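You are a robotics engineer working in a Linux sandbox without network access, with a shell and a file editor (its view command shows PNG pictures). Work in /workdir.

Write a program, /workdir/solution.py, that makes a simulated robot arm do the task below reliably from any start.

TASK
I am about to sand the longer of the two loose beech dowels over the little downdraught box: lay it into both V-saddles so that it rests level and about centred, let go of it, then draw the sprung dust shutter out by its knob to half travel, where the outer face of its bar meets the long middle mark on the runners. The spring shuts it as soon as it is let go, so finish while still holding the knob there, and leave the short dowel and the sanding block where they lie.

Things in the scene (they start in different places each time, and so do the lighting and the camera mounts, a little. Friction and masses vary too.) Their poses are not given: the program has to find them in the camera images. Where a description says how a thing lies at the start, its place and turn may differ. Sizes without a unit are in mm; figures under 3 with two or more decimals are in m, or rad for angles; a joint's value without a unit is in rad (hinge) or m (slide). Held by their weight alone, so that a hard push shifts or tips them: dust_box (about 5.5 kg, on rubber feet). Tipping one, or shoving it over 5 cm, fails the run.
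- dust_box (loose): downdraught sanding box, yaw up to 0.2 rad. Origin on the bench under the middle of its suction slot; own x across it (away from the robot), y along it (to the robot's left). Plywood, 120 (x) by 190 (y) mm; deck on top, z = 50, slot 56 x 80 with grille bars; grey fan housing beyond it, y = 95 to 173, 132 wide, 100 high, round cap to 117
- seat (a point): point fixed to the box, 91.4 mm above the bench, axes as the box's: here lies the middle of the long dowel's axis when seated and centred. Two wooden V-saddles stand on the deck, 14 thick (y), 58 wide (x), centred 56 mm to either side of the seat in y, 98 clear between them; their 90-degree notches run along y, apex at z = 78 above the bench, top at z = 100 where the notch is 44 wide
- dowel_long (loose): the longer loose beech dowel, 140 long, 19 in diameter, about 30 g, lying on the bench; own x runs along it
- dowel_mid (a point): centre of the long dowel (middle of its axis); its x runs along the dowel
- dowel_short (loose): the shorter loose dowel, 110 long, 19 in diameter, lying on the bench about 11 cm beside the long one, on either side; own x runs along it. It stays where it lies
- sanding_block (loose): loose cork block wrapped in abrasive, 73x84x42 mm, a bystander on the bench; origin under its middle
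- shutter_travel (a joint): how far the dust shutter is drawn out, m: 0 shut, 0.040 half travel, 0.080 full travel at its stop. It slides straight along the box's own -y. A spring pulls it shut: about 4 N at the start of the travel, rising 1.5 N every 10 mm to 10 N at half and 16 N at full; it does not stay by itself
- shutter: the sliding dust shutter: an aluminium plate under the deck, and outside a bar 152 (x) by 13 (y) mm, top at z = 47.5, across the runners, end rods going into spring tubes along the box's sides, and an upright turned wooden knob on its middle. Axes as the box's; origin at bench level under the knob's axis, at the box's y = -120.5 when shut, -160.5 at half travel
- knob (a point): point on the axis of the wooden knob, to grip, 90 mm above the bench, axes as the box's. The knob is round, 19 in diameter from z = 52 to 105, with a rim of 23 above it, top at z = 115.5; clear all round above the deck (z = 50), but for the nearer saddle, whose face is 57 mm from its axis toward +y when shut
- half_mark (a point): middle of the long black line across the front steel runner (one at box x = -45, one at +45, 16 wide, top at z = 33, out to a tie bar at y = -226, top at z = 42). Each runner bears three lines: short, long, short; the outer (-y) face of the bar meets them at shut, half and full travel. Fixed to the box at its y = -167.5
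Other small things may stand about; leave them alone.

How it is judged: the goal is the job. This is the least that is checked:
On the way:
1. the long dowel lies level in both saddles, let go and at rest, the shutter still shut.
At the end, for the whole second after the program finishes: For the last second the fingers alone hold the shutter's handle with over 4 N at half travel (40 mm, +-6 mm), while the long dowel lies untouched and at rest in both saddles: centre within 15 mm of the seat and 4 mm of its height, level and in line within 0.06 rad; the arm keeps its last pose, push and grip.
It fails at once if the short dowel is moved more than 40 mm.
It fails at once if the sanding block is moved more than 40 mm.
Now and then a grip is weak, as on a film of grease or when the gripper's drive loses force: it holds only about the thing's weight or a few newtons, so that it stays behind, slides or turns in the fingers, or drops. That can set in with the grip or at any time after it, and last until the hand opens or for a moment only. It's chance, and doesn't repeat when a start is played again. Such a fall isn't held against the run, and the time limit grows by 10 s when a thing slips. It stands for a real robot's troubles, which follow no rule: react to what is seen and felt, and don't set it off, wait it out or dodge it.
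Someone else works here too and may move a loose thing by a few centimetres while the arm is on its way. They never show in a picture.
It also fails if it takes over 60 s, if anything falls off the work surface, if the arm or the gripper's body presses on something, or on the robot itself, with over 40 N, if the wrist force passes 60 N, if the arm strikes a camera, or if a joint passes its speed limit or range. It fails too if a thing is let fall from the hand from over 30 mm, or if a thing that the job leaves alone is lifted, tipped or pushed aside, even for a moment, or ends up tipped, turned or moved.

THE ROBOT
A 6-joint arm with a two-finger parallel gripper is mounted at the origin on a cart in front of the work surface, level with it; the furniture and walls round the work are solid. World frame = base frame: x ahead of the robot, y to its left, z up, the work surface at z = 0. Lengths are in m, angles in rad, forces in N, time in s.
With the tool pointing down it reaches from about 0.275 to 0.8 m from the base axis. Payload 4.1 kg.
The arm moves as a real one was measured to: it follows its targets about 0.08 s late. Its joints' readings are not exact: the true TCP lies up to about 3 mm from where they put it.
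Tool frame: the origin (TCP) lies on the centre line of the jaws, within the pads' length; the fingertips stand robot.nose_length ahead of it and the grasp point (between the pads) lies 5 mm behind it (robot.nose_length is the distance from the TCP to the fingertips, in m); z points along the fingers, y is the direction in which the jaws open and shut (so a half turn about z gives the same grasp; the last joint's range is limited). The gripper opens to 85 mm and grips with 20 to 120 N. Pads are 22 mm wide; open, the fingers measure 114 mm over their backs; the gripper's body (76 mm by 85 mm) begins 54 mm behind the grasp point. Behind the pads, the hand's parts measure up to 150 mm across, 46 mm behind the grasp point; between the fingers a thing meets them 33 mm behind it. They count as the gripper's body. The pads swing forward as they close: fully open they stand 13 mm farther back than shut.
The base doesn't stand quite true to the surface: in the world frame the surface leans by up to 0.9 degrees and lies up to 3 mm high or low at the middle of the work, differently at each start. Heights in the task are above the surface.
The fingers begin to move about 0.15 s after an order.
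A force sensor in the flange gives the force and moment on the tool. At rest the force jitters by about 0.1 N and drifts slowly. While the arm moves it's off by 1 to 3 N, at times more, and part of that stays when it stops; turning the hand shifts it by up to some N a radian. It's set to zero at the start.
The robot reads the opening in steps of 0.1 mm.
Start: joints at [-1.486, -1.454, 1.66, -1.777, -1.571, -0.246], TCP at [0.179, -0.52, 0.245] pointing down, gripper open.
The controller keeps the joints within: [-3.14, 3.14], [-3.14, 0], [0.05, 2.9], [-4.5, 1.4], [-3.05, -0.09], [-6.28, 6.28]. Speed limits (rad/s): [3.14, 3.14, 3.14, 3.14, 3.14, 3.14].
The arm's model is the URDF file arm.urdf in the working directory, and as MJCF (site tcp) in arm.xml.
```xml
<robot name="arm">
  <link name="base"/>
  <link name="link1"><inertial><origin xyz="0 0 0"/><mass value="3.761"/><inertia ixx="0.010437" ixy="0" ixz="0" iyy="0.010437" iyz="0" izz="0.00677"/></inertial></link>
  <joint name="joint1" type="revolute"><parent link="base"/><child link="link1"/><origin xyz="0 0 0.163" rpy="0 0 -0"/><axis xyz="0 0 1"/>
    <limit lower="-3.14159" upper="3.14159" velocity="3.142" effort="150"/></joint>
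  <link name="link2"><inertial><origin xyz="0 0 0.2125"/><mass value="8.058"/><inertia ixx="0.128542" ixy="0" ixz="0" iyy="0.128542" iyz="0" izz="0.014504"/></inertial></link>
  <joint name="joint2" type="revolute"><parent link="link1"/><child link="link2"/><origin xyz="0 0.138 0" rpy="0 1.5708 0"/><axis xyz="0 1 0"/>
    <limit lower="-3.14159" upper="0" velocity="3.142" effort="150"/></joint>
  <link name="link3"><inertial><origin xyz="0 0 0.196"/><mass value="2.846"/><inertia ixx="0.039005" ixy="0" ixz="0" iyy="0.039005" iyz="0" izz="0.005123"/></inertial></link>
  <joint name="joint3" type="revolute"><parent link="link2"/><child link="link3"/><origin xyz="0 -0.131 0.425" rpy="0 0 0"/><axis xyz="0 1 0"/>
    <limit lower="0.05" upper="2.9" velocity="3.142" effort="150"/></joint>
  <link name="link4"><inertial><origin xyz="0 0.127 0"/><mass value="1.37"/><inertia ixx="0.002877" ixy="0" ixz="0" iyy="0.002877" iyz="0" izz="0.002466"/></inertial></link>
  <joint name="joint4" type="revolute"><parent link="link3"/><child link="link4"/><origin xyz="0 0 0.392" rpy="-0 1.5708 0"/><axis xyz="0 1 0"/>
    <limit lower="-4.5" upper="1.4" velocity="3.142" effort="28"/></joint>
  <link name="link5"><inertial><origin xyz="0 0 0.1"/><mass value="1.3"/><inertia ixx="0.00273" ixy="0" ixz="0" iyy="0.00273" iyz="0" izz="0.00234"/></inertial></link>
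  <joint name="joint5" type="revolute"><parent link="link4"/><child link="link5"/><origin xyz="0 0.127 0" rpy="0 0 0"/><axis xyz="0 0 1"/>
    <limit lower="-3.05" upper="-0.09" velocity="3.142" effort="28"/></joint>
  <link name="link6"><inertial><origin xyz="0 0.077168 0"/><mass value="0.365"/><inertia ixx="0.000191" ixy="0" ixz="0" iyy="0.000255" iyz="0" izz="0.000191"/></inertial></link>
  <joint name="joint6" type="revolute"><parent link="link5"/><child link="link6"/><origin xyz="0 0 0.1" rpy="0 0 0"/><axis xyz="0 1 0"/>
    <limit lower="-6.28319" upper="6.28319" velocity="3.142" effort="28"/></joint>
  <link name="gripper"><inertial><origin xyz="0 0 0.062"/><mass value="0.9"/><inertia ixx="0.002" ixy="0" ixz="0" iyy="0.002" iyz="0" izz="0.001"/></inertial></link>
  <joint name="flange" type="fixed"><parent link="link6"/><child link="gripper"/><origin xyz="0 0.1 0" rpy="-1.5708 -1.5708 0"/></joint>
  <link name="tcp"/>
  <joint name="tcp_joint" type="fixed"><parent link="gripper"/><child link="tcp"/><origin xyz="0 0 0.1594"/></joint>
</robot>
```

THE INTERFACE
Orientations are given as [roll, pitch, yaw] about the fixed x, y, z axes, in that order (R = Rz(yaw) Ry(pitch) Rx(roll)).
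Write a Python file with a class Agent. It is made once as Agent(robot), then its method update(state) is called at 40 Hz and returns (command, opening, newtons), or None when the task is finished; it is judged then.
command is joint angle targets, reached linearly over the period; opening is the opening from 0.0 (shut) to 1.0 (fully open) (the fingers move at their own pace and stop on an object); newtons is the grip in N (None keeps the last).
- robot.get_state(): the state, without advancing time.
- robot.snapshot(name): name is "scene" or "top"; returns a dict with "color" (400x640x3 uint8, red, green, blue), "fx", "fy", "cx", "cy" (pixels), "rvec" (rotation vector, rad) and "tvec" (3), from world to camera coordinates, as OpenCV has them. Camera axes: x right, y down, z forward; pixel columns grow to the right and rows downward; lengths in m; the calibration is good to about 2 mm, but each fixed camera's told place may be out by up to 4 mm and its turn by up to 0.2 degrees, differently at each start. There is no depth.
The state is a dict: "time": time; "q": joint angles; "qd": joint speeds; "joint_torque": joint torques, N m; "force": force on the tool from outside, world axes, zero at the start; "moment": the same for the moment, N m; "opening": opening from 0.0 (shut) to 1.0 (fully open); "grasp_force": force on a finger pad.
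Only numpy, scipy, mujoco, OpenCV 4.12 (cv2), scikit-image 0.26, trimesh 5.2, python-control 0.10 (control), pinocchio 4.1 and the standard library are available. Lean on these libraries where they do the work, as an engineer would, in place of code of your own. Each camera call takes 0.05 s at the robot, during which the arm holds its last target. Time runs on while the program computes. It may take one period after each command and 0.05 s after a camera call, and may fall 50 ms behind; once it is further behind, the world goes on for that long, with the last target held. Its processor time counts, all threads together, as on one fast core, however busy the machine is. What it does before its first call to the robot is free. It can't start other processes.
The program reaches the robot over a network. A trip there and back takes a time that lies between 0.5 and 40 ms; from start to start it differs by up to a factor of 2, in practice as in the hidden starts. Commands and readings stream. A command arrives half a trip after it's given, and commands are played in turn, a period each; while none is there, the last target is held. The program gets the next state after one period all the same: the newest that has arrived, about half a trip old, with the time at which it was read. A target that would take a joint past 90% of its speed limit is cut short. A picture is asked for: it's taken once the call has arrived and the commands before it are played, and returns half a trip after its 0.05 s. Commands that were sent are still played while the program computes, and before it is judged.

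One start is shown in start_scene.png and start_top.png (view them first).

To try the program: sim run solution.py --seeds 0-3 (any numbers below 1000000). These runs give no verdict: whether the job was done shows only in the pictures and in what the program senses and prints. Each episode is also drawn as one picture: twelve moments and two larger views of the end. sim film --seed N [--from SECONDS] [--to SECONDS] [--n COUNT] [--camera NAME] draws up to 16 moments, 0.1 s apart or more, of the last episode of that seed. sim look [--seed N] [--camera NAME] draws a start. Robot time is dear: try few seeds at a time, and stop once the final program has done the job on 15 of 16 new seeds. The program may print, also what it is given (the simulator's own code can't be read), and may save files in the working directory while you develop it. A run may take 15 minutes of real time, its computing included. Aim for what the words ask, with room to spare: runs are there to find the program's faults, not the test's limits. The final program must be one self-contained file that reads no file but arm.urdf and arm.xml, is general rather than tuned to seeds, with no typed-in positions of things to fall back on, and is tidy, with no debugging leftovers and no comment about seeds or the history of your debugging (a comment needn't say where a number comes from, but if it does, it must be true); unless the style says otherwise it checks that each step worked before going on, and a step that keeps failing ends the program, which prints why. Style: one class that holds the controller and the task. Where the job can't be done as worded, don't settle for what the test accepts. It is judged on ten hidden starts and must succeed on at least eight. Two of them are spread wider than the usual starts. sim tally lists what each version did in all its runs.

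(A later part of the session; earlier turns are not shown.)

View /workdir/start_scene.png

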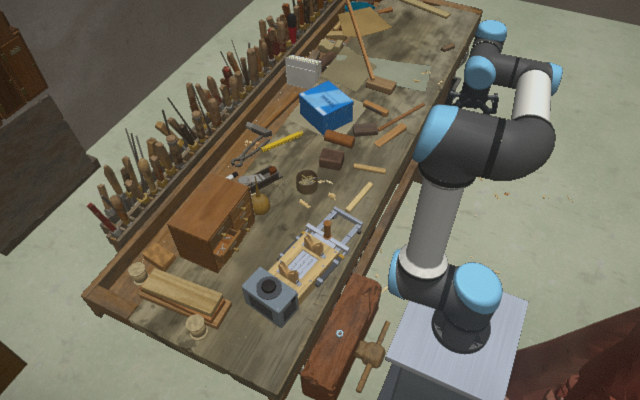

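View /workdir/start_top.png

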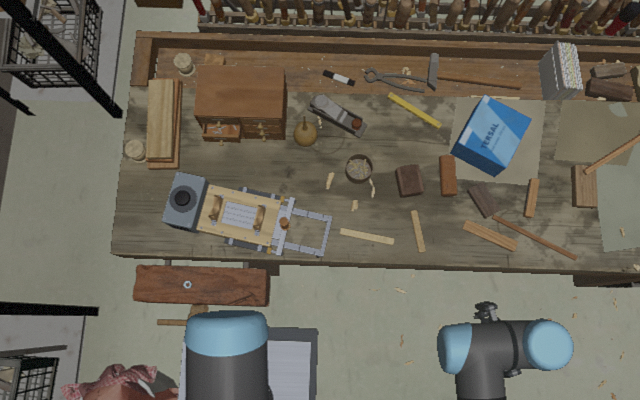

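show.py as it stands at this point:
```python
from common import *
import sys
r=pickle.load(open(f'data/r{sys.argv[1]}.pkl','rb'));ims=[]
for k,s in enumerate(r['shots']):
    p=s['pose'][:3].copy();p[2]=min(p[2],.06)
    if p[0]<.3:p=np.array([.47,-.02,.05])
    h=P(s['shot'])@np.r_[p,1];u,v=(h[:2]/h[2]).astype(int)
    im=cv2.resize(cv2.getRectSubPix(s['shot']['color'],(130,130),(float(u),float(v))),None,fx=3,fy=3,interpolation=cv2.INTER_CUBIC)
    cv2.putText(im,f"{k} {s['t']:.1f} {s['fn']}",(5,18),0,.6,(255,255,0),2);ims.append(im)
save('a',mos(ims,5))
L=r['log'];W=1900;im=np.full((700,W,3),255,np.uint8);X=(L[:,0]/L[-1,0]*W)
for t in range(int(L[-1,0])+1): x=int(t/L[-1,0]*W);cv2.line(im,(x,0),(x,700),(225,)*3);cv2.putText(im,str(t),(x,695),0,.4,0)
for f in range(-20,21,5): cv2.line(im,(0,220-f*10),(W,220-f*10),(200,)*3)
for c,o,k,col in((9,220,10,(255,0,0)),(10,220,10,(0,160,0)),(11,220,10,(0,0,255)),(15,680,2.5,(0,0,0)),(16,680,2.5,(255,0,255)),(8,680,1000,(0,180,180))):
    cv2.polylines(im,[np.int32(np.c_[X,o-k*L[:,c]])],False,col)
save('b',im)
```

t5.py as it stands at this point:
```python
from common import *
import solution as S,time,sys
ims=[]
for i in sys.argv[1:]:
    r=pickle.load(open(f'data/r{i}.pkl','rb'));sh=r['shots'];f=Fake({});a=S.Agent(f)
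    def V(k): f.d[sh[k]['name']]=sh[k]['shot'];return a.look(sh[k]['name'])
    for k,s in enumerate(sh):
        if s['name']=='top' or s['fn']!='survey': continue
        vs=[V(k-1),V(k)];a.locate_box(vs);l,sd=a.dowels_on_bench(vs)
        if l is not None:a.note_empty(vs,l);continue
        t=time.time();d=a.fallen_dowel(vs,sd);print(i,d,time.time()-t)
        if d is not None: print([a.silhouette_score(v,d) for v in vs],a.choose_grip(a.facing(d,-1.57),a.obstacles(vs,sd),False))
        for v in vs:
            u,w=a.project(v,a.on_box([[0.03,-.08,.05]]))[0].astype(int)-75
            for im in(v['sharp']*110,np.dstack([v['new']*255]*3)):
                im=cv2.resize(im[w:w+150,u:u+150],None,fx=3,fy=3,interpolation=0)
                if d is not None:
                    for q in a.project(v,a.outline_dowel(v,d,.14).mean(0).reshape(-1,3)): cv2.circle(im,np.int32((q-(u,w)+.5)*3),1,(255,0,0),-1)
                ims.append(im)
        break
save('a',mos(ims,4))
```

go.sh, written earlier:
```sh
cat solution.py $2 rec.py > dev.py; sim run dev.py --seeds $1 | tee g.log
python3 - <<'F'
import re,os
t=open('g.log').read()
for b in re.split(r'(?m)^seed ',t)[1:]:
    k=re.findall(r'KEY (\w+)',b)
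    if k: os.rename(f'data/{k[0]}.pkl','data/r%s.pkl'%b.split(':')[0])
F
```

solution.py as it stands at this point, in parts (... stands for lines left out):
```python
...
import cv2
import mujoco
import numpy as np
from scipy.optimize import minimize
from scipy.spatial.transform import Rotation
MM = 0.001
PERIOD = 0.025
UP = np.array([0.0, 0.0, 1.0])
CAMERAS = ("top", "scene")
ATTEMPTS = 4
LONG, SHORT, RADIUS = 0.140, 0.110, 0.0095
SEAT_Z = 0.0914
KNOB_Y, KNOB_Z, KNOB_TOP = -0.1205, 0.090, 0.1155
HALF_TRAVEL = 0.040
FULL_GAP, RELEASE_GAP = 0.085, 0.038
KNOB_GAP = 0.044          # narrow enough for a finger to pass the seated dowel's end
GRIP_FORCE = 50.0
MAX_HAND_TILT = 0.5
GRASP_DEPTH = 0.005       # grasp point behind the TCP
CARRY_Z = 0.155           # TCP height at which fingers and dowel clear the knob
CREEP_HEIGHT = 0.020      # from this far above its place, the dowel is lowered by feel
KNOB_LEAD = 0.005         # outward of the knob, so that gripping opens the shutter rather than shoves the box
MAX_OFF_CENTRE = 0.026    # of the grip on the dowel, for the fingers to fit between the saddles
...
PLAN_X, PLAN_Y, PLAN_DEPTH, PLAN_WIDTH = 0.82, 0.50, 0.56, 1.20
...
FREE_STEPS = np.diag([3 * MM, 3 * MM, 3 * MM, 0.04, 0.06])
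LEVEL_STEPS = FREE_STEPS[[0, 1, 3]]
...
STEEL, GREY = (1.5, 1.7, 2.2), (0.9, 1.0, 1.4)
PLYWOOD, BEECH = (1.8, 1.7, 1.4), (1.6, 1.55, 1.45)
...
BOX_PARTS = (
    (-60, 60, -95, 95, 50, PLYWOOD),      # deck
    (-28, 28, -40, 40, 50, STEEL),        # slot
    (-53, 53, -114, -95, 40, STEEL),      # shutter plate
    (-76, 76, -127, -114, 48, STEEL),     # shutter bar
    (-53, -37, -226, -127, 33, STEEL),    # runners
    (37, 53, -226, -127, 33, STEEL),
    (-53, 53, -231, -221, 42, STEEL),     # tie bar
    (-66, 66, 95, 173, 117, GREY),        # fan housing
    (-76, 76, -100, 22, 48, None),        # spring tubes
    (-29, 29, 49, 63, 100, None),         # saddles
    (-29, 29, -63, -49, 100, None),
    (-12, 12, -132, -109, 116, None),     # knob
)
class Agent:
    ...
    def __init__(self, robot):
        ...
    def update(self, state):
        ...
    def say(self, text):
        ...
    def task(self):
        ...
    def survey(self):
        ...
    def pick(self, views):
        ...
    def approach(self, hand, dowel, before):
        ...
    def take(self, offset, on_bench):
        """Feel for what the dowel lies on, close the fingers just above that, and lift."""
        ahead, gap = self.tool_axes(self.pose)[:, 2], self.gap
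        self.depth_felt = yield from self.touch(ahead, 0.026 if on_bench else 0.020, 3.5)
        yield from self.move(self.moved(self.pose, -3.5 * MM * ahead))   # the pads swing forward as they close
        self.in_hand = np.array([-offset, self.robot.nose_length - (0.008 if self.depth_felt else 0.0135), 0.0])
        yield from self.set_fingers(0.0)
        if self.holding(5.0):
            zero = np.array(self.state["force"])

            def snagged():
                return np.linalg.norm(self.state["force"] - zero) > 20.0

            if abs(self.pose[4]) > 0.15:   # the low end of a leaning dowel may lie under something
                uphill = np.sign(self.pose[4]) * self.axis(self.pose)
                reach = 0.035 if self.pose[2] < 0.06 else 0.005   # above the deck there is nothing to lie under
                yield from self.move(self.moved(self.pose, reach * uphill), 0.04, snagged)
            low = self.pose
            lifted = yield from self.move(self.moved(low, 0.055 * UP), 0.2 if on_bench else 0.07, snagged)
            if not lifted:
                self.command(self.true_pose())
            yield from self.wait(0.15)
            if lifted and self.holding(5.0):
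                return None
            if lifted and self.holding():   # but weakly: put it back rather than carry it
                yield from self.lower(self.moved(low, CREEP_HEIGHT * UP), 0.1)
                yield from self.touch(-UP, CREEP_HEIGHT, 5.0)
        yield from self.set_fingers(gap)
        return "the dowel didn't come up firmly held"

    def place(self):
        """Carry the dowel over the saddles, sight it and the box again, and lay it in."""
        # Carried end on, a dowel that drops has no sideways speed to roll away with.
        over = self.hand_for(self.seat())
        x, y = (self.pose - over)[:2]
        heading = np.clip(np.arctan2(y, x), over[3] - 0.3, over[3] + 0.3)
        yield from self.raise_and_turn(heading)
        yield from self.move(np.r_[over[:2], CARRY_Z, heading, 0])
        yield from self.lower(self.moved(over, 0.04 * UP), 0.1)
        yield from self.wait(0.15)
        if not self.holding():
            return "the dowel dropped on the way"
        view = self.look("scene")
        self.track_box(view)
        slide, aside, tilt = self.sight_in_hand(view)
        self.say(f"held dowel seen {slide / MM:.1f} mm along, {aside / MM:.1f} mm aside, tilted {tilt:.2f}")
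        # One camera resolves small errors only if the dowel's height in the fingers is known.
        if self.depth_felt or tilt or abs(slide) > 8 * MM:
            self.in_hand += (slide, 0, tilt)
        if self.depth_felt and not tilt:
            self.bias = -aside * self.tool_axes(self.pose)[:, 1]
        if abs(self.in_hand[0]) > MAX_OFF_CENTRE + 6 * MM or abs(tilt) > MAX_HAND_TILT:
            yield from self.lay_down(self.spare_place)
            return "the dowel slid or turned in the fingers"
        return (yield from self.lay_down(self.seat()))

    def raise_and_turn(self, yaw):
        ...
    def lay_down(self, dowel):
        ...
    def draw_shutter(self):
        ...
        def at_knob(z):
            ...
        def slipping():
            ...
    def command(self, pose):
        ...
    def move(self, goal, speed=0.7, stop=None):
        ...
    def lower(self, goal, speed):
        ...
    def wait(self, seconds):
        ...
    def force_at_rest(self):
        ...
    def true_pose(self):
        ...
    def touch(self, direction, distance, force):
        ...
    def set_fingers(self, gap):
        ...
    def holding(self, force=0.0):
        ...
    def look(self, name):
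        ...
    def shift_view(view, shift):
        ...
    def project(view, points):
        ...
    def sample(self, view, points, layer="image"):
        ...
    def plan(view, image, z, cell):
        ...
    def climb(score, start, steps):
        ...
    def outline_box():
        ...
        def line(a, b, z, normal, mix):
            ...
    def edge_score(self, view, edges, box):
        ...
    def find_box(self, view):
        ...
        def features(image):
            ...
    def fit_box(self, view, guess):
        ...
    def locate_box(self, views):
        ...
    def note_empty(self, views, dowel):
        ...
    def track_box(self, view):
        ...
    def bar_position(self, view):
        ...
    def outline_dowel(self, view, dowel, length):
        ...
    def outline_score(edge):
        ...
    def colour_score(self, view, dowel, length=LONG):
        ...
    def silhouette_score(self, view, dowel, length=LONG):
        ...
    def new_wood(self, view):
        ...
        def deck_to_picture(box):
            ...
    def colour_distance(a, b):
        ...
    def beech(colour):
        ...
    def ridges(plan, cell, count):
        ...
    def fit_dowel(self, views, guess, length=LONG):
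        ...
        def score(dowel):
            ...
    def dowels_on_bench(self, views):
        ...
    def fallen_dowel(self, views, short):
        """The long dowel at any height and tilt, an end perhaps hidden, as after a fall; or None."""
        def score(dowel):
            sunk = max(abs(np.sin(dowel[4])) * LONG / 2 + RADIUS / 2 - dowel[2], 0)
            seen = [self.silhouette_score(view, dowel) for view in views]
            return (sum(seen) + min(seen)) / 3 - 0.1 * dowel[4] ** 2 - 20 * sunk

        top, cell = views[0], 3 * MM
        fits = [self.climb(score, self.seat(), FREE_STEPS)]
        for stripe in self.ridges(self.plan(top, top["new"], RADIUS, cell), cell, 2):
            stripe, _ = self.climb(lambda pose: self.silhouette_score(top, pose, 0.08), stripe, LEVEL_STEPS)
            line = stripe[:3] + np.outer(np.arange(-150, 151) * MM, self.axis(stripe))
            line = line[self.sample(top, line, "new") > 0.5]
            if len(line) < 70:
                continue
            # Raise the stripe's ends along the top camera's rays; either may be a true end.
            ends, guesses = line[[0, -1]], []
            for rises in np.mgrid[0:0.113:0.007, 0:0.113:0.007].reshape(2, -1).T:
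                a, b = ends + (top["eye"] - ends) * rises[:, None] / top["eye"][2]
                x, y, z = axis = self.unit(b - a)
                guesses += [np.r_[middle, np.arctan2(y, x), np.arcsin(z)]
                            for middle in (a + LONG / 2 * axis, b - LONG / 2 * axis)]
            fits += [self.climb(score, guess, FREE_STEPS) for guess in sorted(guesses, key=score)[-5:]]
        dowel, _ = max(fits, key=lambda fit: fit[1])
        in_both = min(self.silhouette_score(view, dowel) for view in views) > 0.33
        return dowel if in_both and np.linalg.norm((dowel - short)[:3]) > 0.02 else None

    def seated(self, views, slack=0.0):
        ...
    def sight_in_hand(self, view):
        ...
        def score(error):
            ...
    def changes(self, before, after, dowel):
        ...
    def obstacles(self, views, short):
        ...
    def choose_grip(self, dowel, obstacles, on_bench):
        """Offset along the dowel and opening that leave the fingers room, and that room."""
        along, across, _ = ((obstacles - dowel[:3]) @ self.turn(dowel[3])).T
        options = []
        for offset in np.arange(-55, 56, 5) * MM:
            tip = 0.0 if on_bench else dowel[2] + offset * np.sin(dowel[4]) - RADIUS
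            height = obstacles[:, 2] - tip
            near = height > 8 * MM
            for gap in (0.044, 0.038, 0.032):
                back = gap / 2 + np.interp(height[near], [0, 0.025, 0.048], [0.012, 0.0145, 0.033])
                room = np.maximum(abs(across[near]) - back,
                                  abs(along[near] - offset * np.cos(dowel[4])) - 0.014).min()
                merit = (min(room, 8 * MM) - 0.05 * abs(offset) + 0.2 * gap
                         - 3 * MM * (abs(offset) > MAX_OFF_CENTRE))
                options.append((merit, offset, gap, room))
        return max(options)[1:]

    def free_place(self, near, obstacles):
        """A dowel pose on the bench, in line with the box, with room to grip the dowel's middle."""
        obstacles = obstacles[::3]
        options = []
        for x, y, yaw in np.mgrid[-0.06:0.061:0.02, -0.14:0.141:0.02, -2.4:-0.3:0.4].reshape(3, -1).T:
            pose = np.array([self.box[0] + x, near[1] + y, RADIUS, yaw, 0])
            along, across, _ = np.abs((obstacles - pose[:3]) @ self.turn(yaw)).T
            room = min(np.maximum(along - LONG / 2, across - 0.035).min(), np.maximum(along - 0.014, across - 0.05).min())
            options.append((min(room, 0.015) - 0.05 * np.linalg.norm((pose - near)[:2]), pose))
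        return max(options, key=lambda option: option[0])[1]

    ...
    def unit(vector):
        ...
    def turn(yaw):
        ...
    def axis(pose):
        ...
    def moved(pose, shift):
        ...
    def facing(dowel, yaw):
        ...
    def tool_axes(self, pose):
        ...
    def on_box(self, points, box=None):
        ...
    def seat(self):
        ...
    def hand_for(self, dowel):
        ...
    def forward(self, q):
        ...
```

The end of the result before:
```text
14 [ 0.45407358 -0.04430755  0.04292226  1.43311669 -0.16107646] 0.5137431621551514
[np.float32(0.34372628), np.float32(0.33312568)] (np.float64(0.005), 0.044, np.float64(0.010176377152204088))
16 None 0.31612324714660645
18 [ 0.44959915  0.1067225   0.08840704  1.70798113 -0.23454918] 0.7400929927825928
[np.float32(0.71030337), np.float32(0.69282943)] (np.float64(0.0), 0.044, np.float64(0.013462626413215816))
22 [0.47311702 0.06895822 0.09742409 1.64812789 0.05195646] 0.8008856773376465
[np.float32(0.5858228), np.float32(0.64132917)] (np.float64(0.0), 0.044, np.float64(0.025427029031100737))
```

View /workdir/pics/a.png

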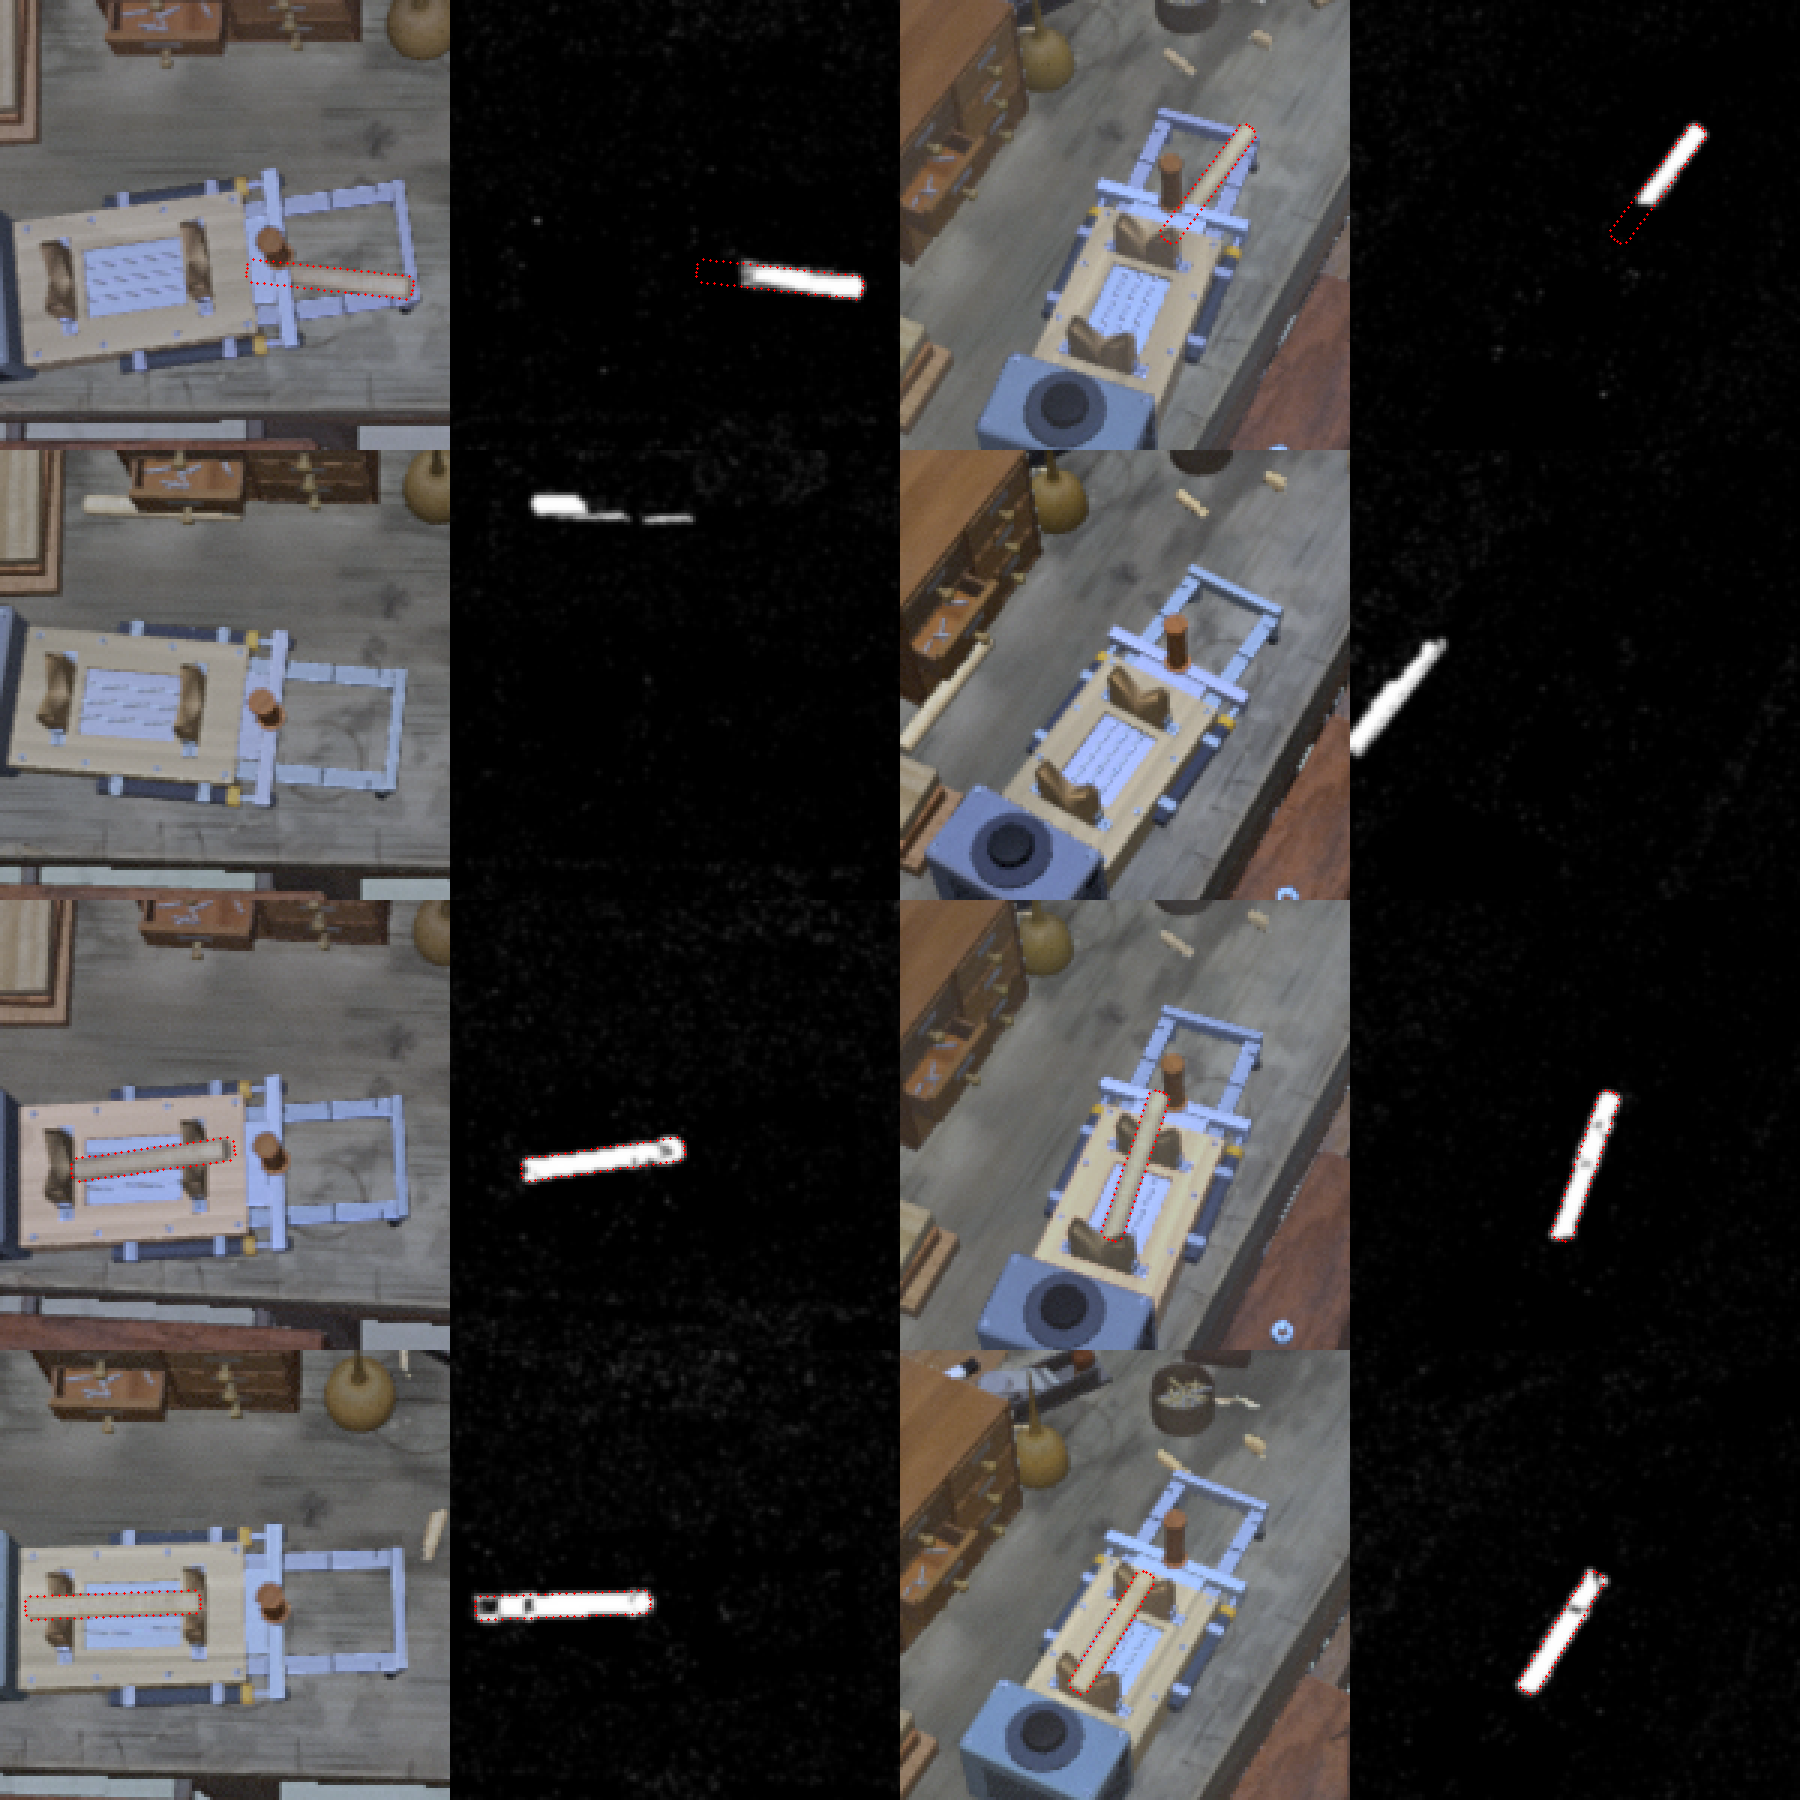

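```bash
cd /workdir; python3 - <<'E'
s=open('solution.py').read()
i=s.index("            if abs(self.pose[4]) > 0.15:   # the low end");j=s.index("            low = self.pose")
s=s[:i]+'''            if abs(self.pose[4]) > 0.1 and self.pose[2] < 0.06:   # its low end may lie under the shutter
                uphill = np.sign(self.pose[4]) * self.axis(self.pose)
                yield from self.move(self.moved(self.pose, 0.055 * uphill), 0.06, snagged)
'''+s[j:]
assert "> 0.33" in s
s=s.replace("> 0.33","> 0.28")
open('solution.py','w').write(s)
E
sed 's/y>-.3)/y>-.14)/' iA.py > iD.py; bash go.sh 14 iA.py; bash go.sh 21 iD.py
```

```text
seed 14: ran (42.54 s, 5.98 s of it while the program computed)
  peaks (forces smoothed over 0.04 s; joint_speed as a share of its limit): {'wrist_N': 17.67, 'joint_speed': 0.7}
  printed:
      0.0 s  box at [0.455 0.115 0.15 ], long dowel at [ 0.478 -0.215  0.016 -2.203 -0.   ]; grip 0 mm off its middle, 30 mm of room
    INJECT drop 7.8417
      9.0 s  the dowel dropped on the way
     11.1 s  box at [0.455 0.115 0.15 ], long dowel at [ 0.454 -0.045  0.042 -1.72   0.157]; grip 5 mm off its middle, 10 mm of room
     18.1 s  the dowel didn't come up firmly held
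     20.3 s  box at [0.455 0.115 0.15 ], long dowel at [ 0.453 -0.046  0.047 -1.652  0.063]; grip 0 mm off its middle, 9 mm of room
     27.8 s  the dowel didn't come up firmly held
     29.9 s  box at [0.455 0.115 0.15 ], long dowel at [ 0.45  -0.047  0.052 -1.577  0.008]; grip 0 mm off its middle, 16 mm of room
     37.8 s  the dowel didn't come up firmly held
    Traceback (most recent call last):
      File "/workdir/dev.py", line 839, in update
        try: o=_A.update(s,st)
               ~~~~~~~~~^^^^^^
      File "/workdir/dev.py", line 818, in update
        o=_B.update(s,st)
      File "/workdir/dev.py", line 94, in update
        next(self.steps)
        ~~~~^^^^^^^^^^^^
      File "/workdir/dev.py", line 118, in task
        trouble = (yield from self.pick(views)) or (yield from self.place())
                   ^^^^^^^^^^^^^^^^^^^^^^^^^^^
      File "/workdir/dev.py", line 150, in pick
        offset, gap, room = self.choose_grip(dowel, obstacles, on_bench)
                            ~~~~~~~~~~~~~~~~^^^^^^^^^^^^^^^^^^^^^^^^^^^^
      File "/workdir/dev.py", line 746, in choose_grip
        abs(along[near] - offset * np.cos(dowel[4])) - 0.014).min()
                                                              ~~~^^
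    ValueError: zero-size array to reduction operation minimum which has no identity
    
    KEY 307c7f
seed 14 drawn, picture: /workdir/pics/film_50_14.png
1 run
seed 21: ran (34.53 s, 2.74 s of it while the program computed)
  peaks (forces smoothed over 0.04 s; joint_speed as a share of its limit): {'wrist_N': 16.32, 'joint_speed': 0.7}
  printed:
      0.0 s  box at [0.497 0.079 0.097], long dowel at [ 0.507 -0.248  0.017 -2.285 -0.   ]; grip 5 mm off its middle, 10 mm of room
    INJECT drop 8.0417
      9.0 s  the dowel dropped on the way
     11.0 s  box at [0.497 0.079 0.098], long dowel at [ 0.5    0.056  0.09  -1.523  0.304]; grip 0 mm off its middle, 12 mm of room
     22.4 s  held dowel seen -8.2 mm along, -0.2 mm aside, tilted 0.00
     26.3 s  dowel seen in the saddles, -6.7 mm along, 1.2 mm aside, skew -0.004
     31.6 s  shutter seen at 3.8 mm, hand at 5.0 mm, pull 4.3 N
     32.9 s  dowel seen in the saddles, -7.4 mm along, 2.0 mm aside, skew -0.009
     33.2 s  shutter seen at 39.8 mm, hand at 41.2 mm, pull 10.6 N
     33.2 s  done
    KEY ae0861
seed 21 drawn, picture: /workdir/pics/film_51_21.png
1 run
```

```bash
cd /workdir; python3 show.py 14
```

View /workdir/pics/a.png

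View /workdir/pics/b.png

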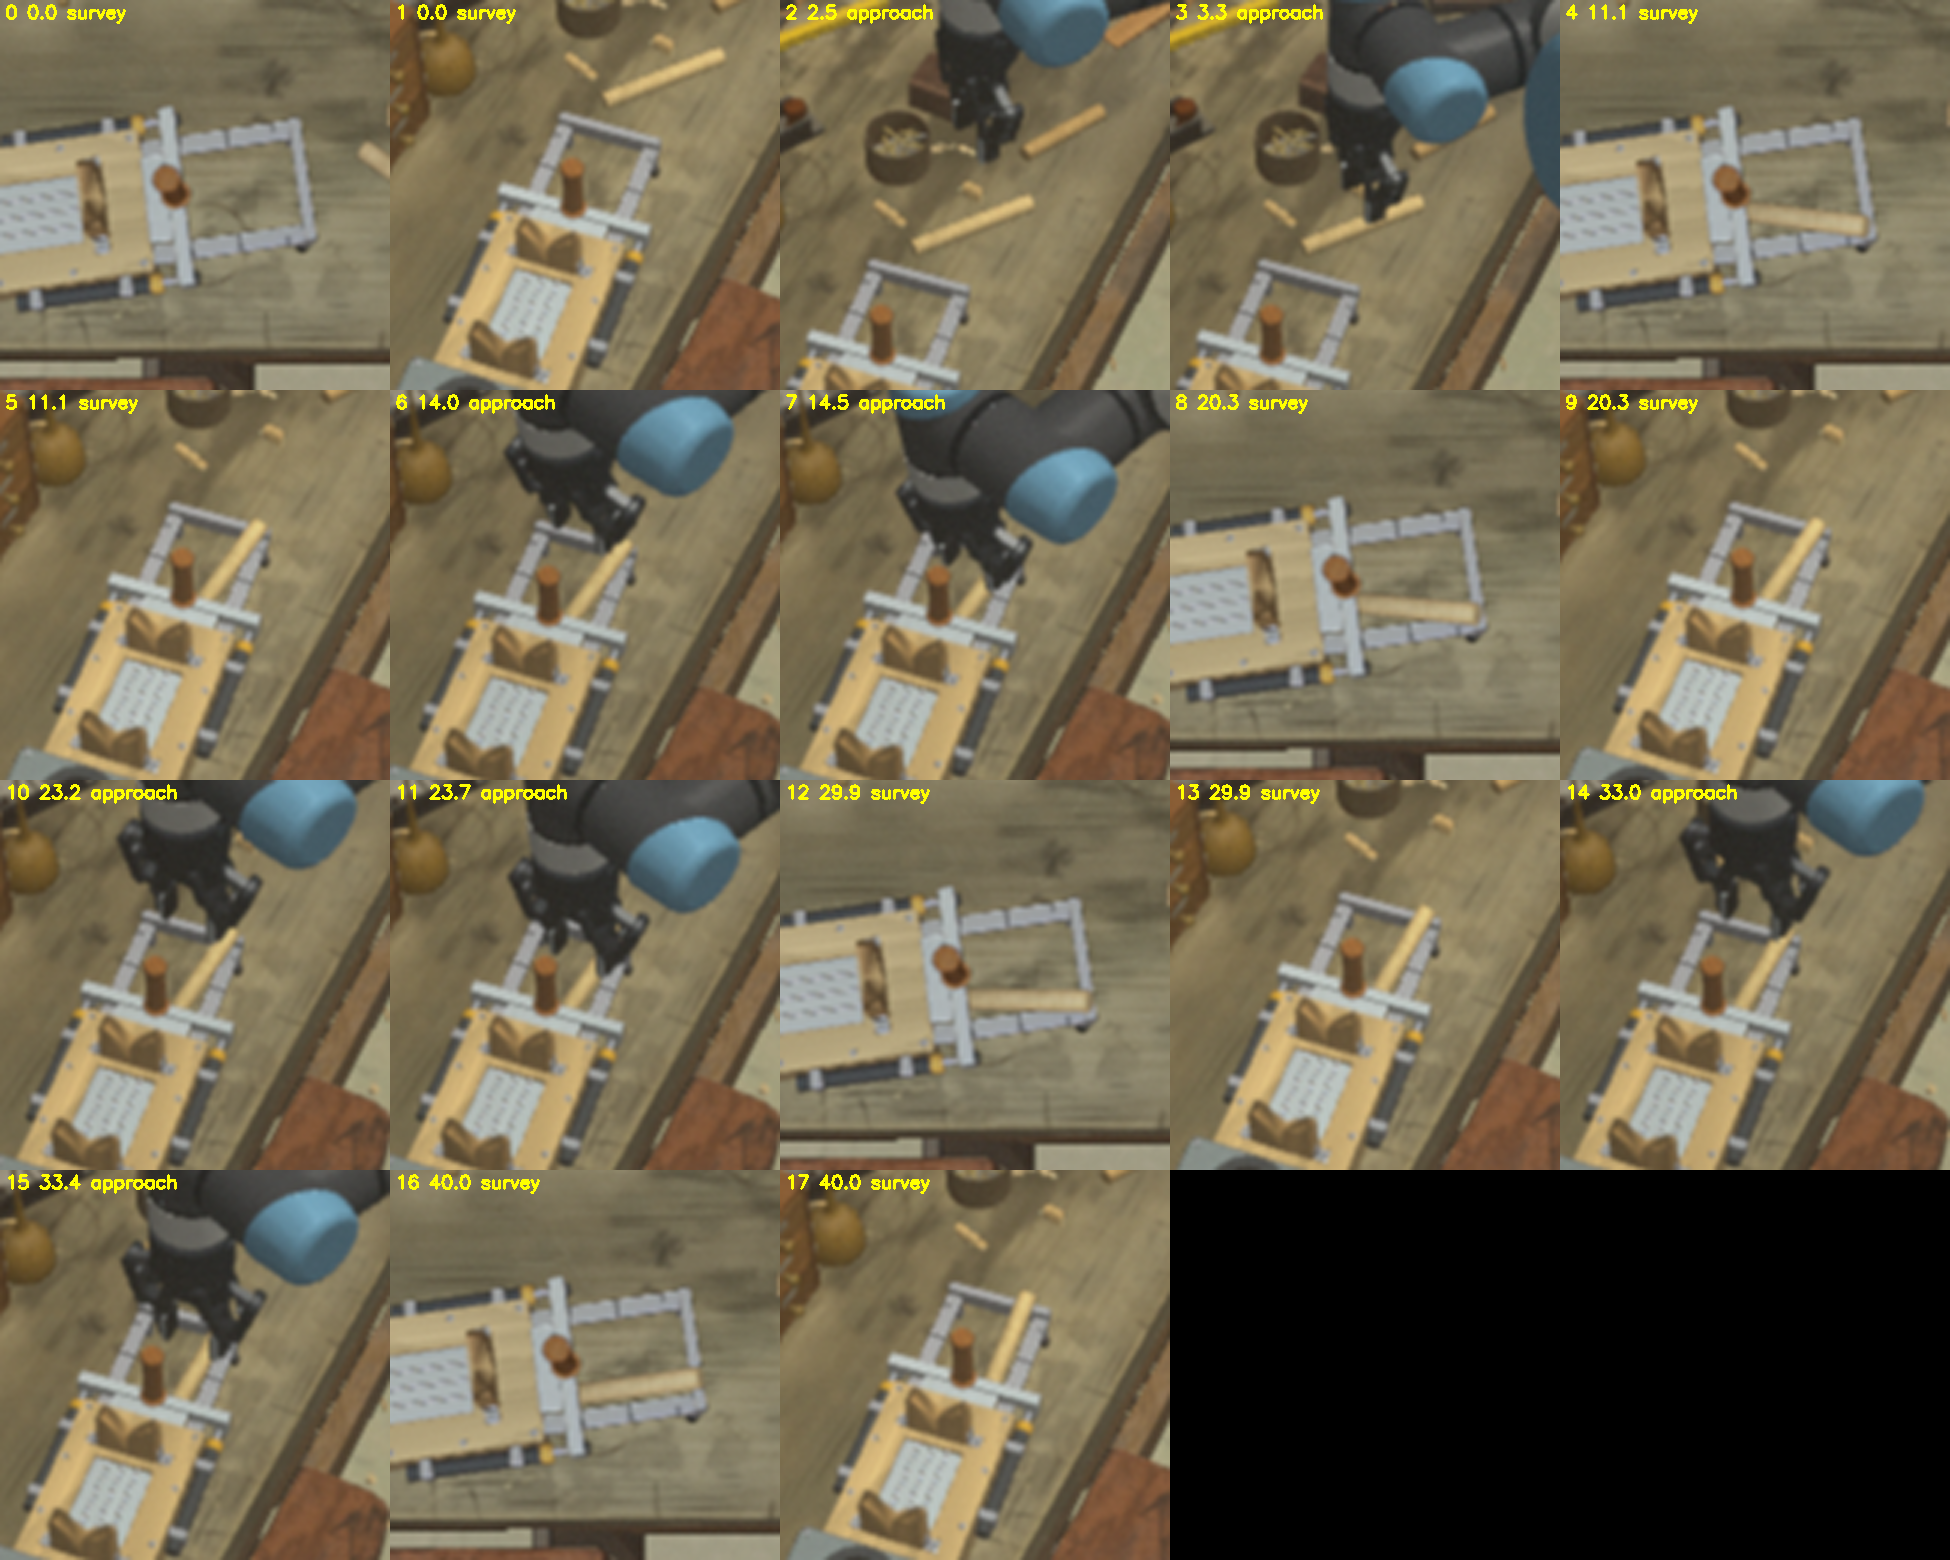

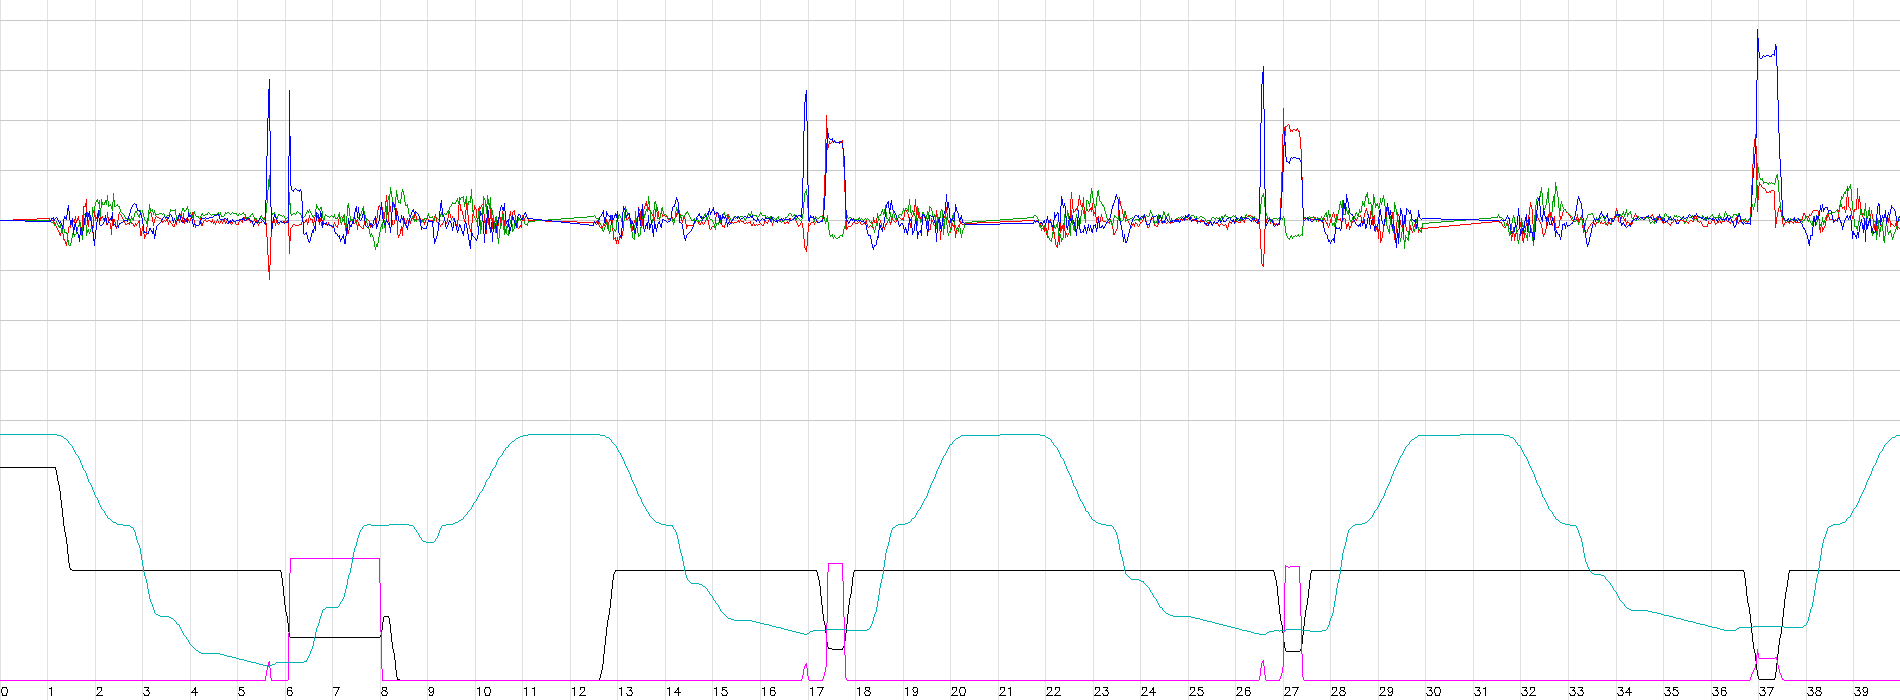

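```bash
cd /workdir; python3 - <<'E'
s=open('solution.py').read()
def rep(a,b):
    global s
    assert a in s,a
    s=s.replace(a,b)
i=s.index("            sunk = max(");j=s.index("\n        top, cell = views[0]")
s=s[:i]+'''            seen = [self.silhouette_score(view, dowel) for view in views]
            # The low end can't be in the bench, and if part of the dowel is hidden it will be on it.
            low_end = dowel[2] - abs(np.sin(dowel[4])) * LONG / 2 - RADIUS
            hidden = np.clip((0.55 - min(seen)) / 0.15, 0, 1)
            unlikely = 20 * max(-low_end - 5 * MM, 0) + 5 * hidden * abs(low_end) + 0.1 * dowel[4] ** 2
            return (sum(seen) + min(seen)) / 3 - unlikely
'''+s[j:]
rep("np.cos(dowel[4])) - 0.014).min()","np.cos(dowel[4])) - 0.014).min(initial=0.1)")
rep("near = height > 8 * MM","near = height > (8 * MM if on_bench else 4 * MM)")
rep("abs(slide) > 8 * MM","abs(slide) > 12 * MM")
rep("self.pose[2] < 0.06:","self.pose[2] < 0.07:")
open('solution.py','w').write(s)
t=open('t5.py').read().replace("        break\n","");open('t5.py','w').write(t)
E
python3 t5.py 14 18 21 22 | sed 's/np.float..//g'
```

```text
14 [ 0.45721761 -0.04787429  0.03262877  1.36305627 -0.33713481] 0.51725172996521
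[(0.3679674), (0.32955286)] ((0.02), 0.044, (0.01444821353904128))
14 [ 0.45700965 -0.04907482  0.03248122  1.4001405  -0.33480376] 0.5398886203765869
[(0.36096066), (0.32176644)] ((0.02), 0.044, (0.015033800456454175))
14 [ 0.45439685 -0.04976835  0.03397995  1.4704498  -0.3571639 ] 0.7393224239349365
[(0.37211788), (0.32078195)] ((0.015), 0.044, (0.020106189963563247))
14 [ 0.45196046 -0.06914719  0.06157767  1.96310007  0.84023094] 0.5266058444976807
[(0.583147), (0.4533543)] ((0.0), 0.044, (0.024376639114947342))
18 [ 0.44959915  0.1067225   0.08840704  1.70798113 -0.23454918] 0.7510521411895752
[(0.71030337), (0.69282943)] ((0.0), 0.044, (0.013462626413215816))
18 [ 0.44723261  0.12735608  0.09676842 -1.44324604 -0.05535196] 0.7530198097229004
[(0.7448588), (0.7107103)] ((0.0), 0.044, (0.03445059908229993))
21 [ 0.50020677  0.0556209   0.09007319  1.61844251 -0.30394662] 0.7985835075378418
[(0.7230624), (0.70339775)] ((0.0), 0.044, (0.01170920907539075))
21 [ 0.49869104  0.07304569  0.09378413  1.66161358 -0.0239115 ] 0.7658758163452148
[(0.69720006), (0.6202842)] ((0.0), 0.044, (0.030506567658023294))
22 [0.47293285 0.06907158 0.09777233 1.64912967 0.05602865] 0.7818913459777832
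[(0.5857542), (0.64059687)] ((0.0), 0.044, (0.025271639168756146))
22 [ 0.47548893  0.05428493  0.09060222  1.61789712 -0.03605287] 0.7447397708892822
[(0.6829063), (0.6744693)] ((0.0), 0.044, (0.030938828940980066))
```

```bash
cd /workdir; python3 - <<'E'
s=open('solution.py').read()
def rep(a,b):
    global s
    assert a in s,a
    s=s.replace(a,b)
rep("- 0.05 * abs(offset) + 0.2 * gap\n","- 0.05 * abs(offset) + 0.2 * gap + uphill * offset\n")
rep('''        options = []
        for offset in np''','''        uphill = np.sin(dowel[4]) if dowel[2] < 0.05 else 0.0   # a dowel leaning low down is best taken high up
        options = []
        for offset in np''')
open('solution.py','w').write(s)
E
python3 t5.py 14 | sed 's/np.float..//g' | head -4; bash go.sh 14 iA.py; sed -n '/    def move(self/,/    def outline_dowel/p' solution.py; awk 'length>120' solution.py; grep -n 'dbg' solution.py
```

```text
14 [ 0.45721761 -0.04787429  0.03262877  1.36305627 -0.33713481] 0.496187686920166
[(0.3679674), (0.32955286)] ((0.055), 0.044, (0.05139250488613906))
14 [ 0.45700965 -0.04907482  0.03248122  1.4001405  -0.33480376] 0.5122582912445068
[(0.36096066), (0.32176644)] ((0.055), 0.044, (0.05496368536337544))
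seed 14: ran (50.35 s, 3.42 s of it while the program computed)
  peaks (forces smoothed over 0.04 s; joint_speed as a share of its limit): {'wrist_N': 17.84, 'joint_speed': 0.76}
  printed:
      0.0 s  box at [0.455 0.115 0.15 ], long dowel at [ 0.478 -0.215  0.016 -2.203 -0.   ]; grip 0 mm off its middle, 30 mm of room
    INJECT drop 7.8417
      9.0 s  the dowel dropped on the way
     11.1 s  box at [0.455 0.115 0.15 ], long dowel at [ 0.457 -0.048  0.033 -1.779  0.337]; grip 55 mm off its middle, 51 mm of room
     25.9 s  the dowel had to be moved to where its middle can be gripped
     27.5 s  box at [0.455 0.115 0.15 ], long dowel at [ 0.393 -0.3    0.016 -2.438 -0.   ]; grip 0 mm off its middle, 31 mm of room
     36.2 s  held dowel seen -1.3 mm along, -0.8 mm aside, tilted 0.00
     42.0 s  dowel seen in the saddles, -0.3 mm along, 0.3 mm aside, skew 0.001
     47.3 s  shutter seen at 1.0 mm, hand at 5.0 mm, pull 3.7 N
     48.7 s  dowel seen in the saddles, -1.7 mm along, 0.0 mm aside, skew 0.003
     49.0 s  shutter seen at 39.0 mm, hand at 44.0 mm, pull 10.4 N
     49.0 s  done
    KEY 307c7f
seed 14 drawn, picture: /workdir/pics/film_52_14.png
1 run
    def move(self, goal, speed=0.7, stop=None):
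        """Move straight with minimum jerk and the given top speed; False if `stop` cut it short."""
        start = self.pose
        distance, angle = np.linalg.norm(goal[:3] - start[:3]), np.abs(goal[3:] - start[3:]).max()
        duration = max(1.875 * distance / speed, 1.875 * (distance / 1.0 + angle / 2.6), 1.5 * distance ** 0.5, 0.1)
        for s in np.linspace(0, 1, int(duration / PERIOD) + 2)[1:]:
            self.command(start + (goal - start) * s ** 3 * (10 - 15 * s + 6 * s * s))
            yield
            if stop and stop():
                return False
        return True

    def lower(self, goal, speed):
        """Move down through what should be free space; stop and return False on meeting something."""
        limit = self.state["force"][2] + 12.0
        free = yield from self.move(goal, speed, lambda: self.state["force"][2] > limit)
        if not free:
            self.command(self.true_pose())
        return free

    def wait(self, seconds):
        for _ in range(round(seconds / PERIOD)):
            yield

    def force_at_rest(self):
        """Let the arm come to rest, then return the mean force."""
        yield from self.wait(0.15)
        readings = []
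        for _ in range(4):
            yield
            readings.append(self.state["force"])
        return np.mean(readings, axis=0)

    def true_pose(self):
        """The commanded pose, with the position that the joints report."""
        return np.r_[self.forward(self.state["q"])[0], self.pose[3:]]

    def touch(self, direction, distance, force):
        """Creep along until something pushes back with the force, and stop there; False if nothing does."""
        zero = yield from self.force_at_rest()
        step = 0.012 * PERIOD
        for advance in [step] * int(distance / step) + [0.0] * 6:   # the arm lags behind at the end
            self.command(self.moved(self.pose, advance * direction))
            yield
            if (zero - self.state["force"]) @ direction > force:
                self.command(self.true_pose())
                return True
        return False

    def set_fingers(self, gap):
        """Open or close the fingers and wait until they stand still."""
        self.gap = gap
        yield from self.wait(0.25)
        for _ in range(20):
            before = self.state["opening"]
            yield from self.wait(0.1)
            if abs(self.state["opening"] - before) < 0.004:
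                return

    def holding(self, force=0.0):
        """Whether something as thick as the dowel or the knob is gripped, with at least the force."""
        return 0.013 < self.state["opening"] * FULL_GAP < 0.026 and self.state["grasp_force"] >= force

    # ------------------------------------------------------------------ perception

    def look(self, name):
        """Take a picture; return it with its projection matrix and the camera's place."""
        shot = self.robot.snapshot(name)
        lens = np.array([[shot["fx"], 0, shot["cx"]], [0, shot["fy"], shot["cy"]], [0, 0, 1]])
        turn = Rotation.from_rotvec(shot["rvec"]).as_matrix()
        view = {"name": name, "P": lens @ np.c_[turn, shot["tvec"]], "eye": -turn.T @ shot["tvec"]}
        self.shift_view(view, self.camera_shift[name])
        image = shot["color"].astype(np.float32)
        if name in self.empty_views:   # follow the camera's exposure
            bench = image[::8, ::8] / (self.empty_views[name]["sharp"][::8, ::8] + 1e-3)
        else:
            bench = self.plan(view, image, 0.0, 5 * MM)[30:90]
        view["sharp"] = image / np.median(bench.reshape(-1, 3), axis=0)
        view["image"] = cv2.GaussianBlur(view["sharp"], (0, 0), 0.6)
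        return view

    @staticmethod
    def shift_view(view, shift):
        view["P"][:, 3] += view["P"][:, :2] @ shift

    @staticmethod
    def project(view, points):
        pixels = points @ view["P"][:, :3].T + view["P"][:, 3]
        return (pixels[:, :2] / pixels[:, 2:]).astype(np.float32)

    def sample(self, view, points, layer="image"):
        values = cv2.remap(view[layer], self.project(view, points.reshape(-1, 3))[None], None, cv2.INTER_LINEAR)
        return values.reshape(points.shape[:-1] + view[layer].shape[2:])

    @staticmethod
    def plan(view, image, z, cell):
        """The image thrown onto the level plane at z; rows run along -x, columns along -y."""
        grid = np.array([[0, -cell, PLAN_X], [-cell, 0, PLAN_Y], [0, 0, z], [0, 0, 1]])
        size = (round(PLAN_WIDTH / cell), round(PLAN_DEPTH / cell))
        return cv2.warpPerspective(image, view["P"] @ grid, size,
                                   flags=cv2.INTER_LINEAR | cv2.WARP_INVERSE_MAP)

    @staticmethod
    def climb(score, start, steps):
        """Maximise a score near start, along the rows of steps; return the pose and its score."""
        n = len(steps)
        options = {"initial_simplex": np.r_[np.zeros((1, n)), np.eye(n)], "xatol": 0.05, "fatol": 0.002}
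        best = minimize(lambda u: -score(start + u @ steps), np.zeros(n), method="Nelder-Mead", options=options)
        return start + best.x @ steps, -best.fun

    @staticmethod
    def outline_box():
        """Edge samples of the box and of the shut shutter bar.

        A row holds a point, the outward normal and the colour mix that is greater inside.
        """
        red, blue, bluish, dark = (1, 0, 0), (0, 0, 1), (-1, 0, 1), (0, 0, -1)

        def line(a, b, z, normal, mix):
            points = np.linspace(a, b, int(np.linalg.norm(np.subtract(a, b)) / 4))
            return [[x * MM, y * MM, z * MM, *normal, 0, *mix] for x, y in points]

        box = line((-50, -231), (50, -231), 42, (0, -1), blue) + line((-50, -95), (50, -95), 50, (0, 1), blue)
        box += line((-60, 173), (60, 173), 100, (0, 1), blue)
        bar = []
        for side in (-1, 1):
            box += line((side * 60, -90), (side * 60, 90), 50, (side, 0), red)
            box += line((side * 28, -36), (side * 28, 36), 49, (side, 0), blue)
            box += line((-25, side * 40), (25, side * 40), 49, (0, side), blue)
            box += line((side * 53, -215), (side * 53, -135), 32, (side, 0), blue)
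            box += line((side * 37, -215), (side * 37, -135), 32, (-side, 0), blue)
            box += line((side * 66, 102), (side * 66, 166), 99, (side, 0), bluish)
            bar += line((side * 25, -127), (side * 74, -127), 47.5, (0, -1), blue)
            bar += line((side * 54, -114), (side * 74, -114), 47.5, (0, 1), blue)
        for angle in np.linspace(0, 2 * np.pi, 40, endpoint=False):
            c, s = np.cos(angle), np.sin(angle)
            box.append([0.034 * c, 0.134 + 0.034 * s, 0.102, c, s, 0, *dark])
        return np.array(box), np.array(bar)

    def edge_score(self, view, edges, box):
        points = self.on_box(edges[:, :3], box)
        normals = 1.7 * MM * edges[:, 3:6] @ self.turn(box[2]).T
        contrast = self.sample(view, points - normals) - self.sample(view, points + normals)
        return np.tanh((contrast * edges[:, 6:]).sum(axis=1) / 0.4).mean()

    def find_box(self, view):
        """Search the bench for the box by template, then fit its edges."""
        def features(image):
            return np.dstack([image[..., 0] - image[..., 2], 0.5 * image[..., 1]])

        cell = 5 * MM
        plan = features(cv2.GaussianBlur(self.plan(view, view["image"], 0.045, cell), (0, 0), 0.8))
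        rows, cols = np.mgrid[-24:25, -38:52]
        guesses = []
        for yaw in np.linspace(-0.48, 0.48, 17):
            x, y, _ = np.moveaxis(np.dstack([-rows, -cols, 0 * rows]) @ self.turn(yaw) * cell / MM, 2, 0)
            template = np.ones(rows.shape + (3,), np.float32)
            for x0, x1, y0, y1, _, colour in BOX_PARTS:
                if colour:
                    template[(x > x0) & (x < x1) & (y > y0) & (y < y1)] = colour
            _, match, _, (col, row) = cv2.minMaxLoc(cv2.matchTemplate(plan, features(template), cv2.TM_CCOEFF_NORMED))
            guesses.append((match, PLAN_X - (row - rows.min()) * cell, PLAN_Y - (col - cols.min()) * cell, yaw))
        return max((self.fit_box(view, np.array(guess[1:])) for guess in sorted(guesses)[-3:]),
                   key=lambda fit: fit[1])

    def fit_box(self, view, guess):
        return self.climb(lambda box: self.edge_score(view, self.box_edges, box),
                          guess, np.diag([3 * MM, 3 * MM, 0.02]))

    def locate_box(self, views):
        """Set the box's pose to the mean of both cameras', and shift each camera to agree."""
        fits = [self.find_box(view) for view in views]
        if min(score for _, score in fits) < 0.45:
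            raise RuntimeError("the dust box can't be made out in the pictures")
        self.box = np.mean([box for box, _ in fits], axis=0)
        for view, (box, _) in zip(views, fits):
            self.shift_view(view, (box - self.box)[:2])
            self.camera_shift[view["name"]] += (box - self.box)[:2]

    def note_empty(self, views, dowel):
        self.empty_views, self.empty_box, self.empty_dowel = dict(zip(CAMERAS, views)), self.box, dowel

    def track_box(self, view):
        """Follow the box in one picture, in which the arm may hide part of it; True if it has moved."""
        box, score = max(self.fit_box(view, self.box), self.find_box(view), key=lambda fit: fit[1])
        moved = score > 0.3 and (np.abs(box - self.box) > (2.5 * MM, 2.5 * MM, 0.02)).any()
        if moved:
            self.say(f"the box has been moved to {box.round(3)}")
            self.box = box
        return moved

    def bar_position(self, view):
        """How far the shutter's bar is seen to stand out along the runners."""
        box, _ = self.fit_box(view, self.box)
        outward = np.r_[-self.turn(box[2])[:2, 1], 0]
        return max(np.arange(-4, 82, 0.25) * MM,
                   key=lambda travel: self.edge_score(view, self.bar_edges, box + travel * outward))

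    def outline_dowel(self, view, dowel, length):
            room = min(np.maximum(along - LONG / 2, across - 0.035).min(), np.maximum(along - 0.014, across - 0.05).min())
```

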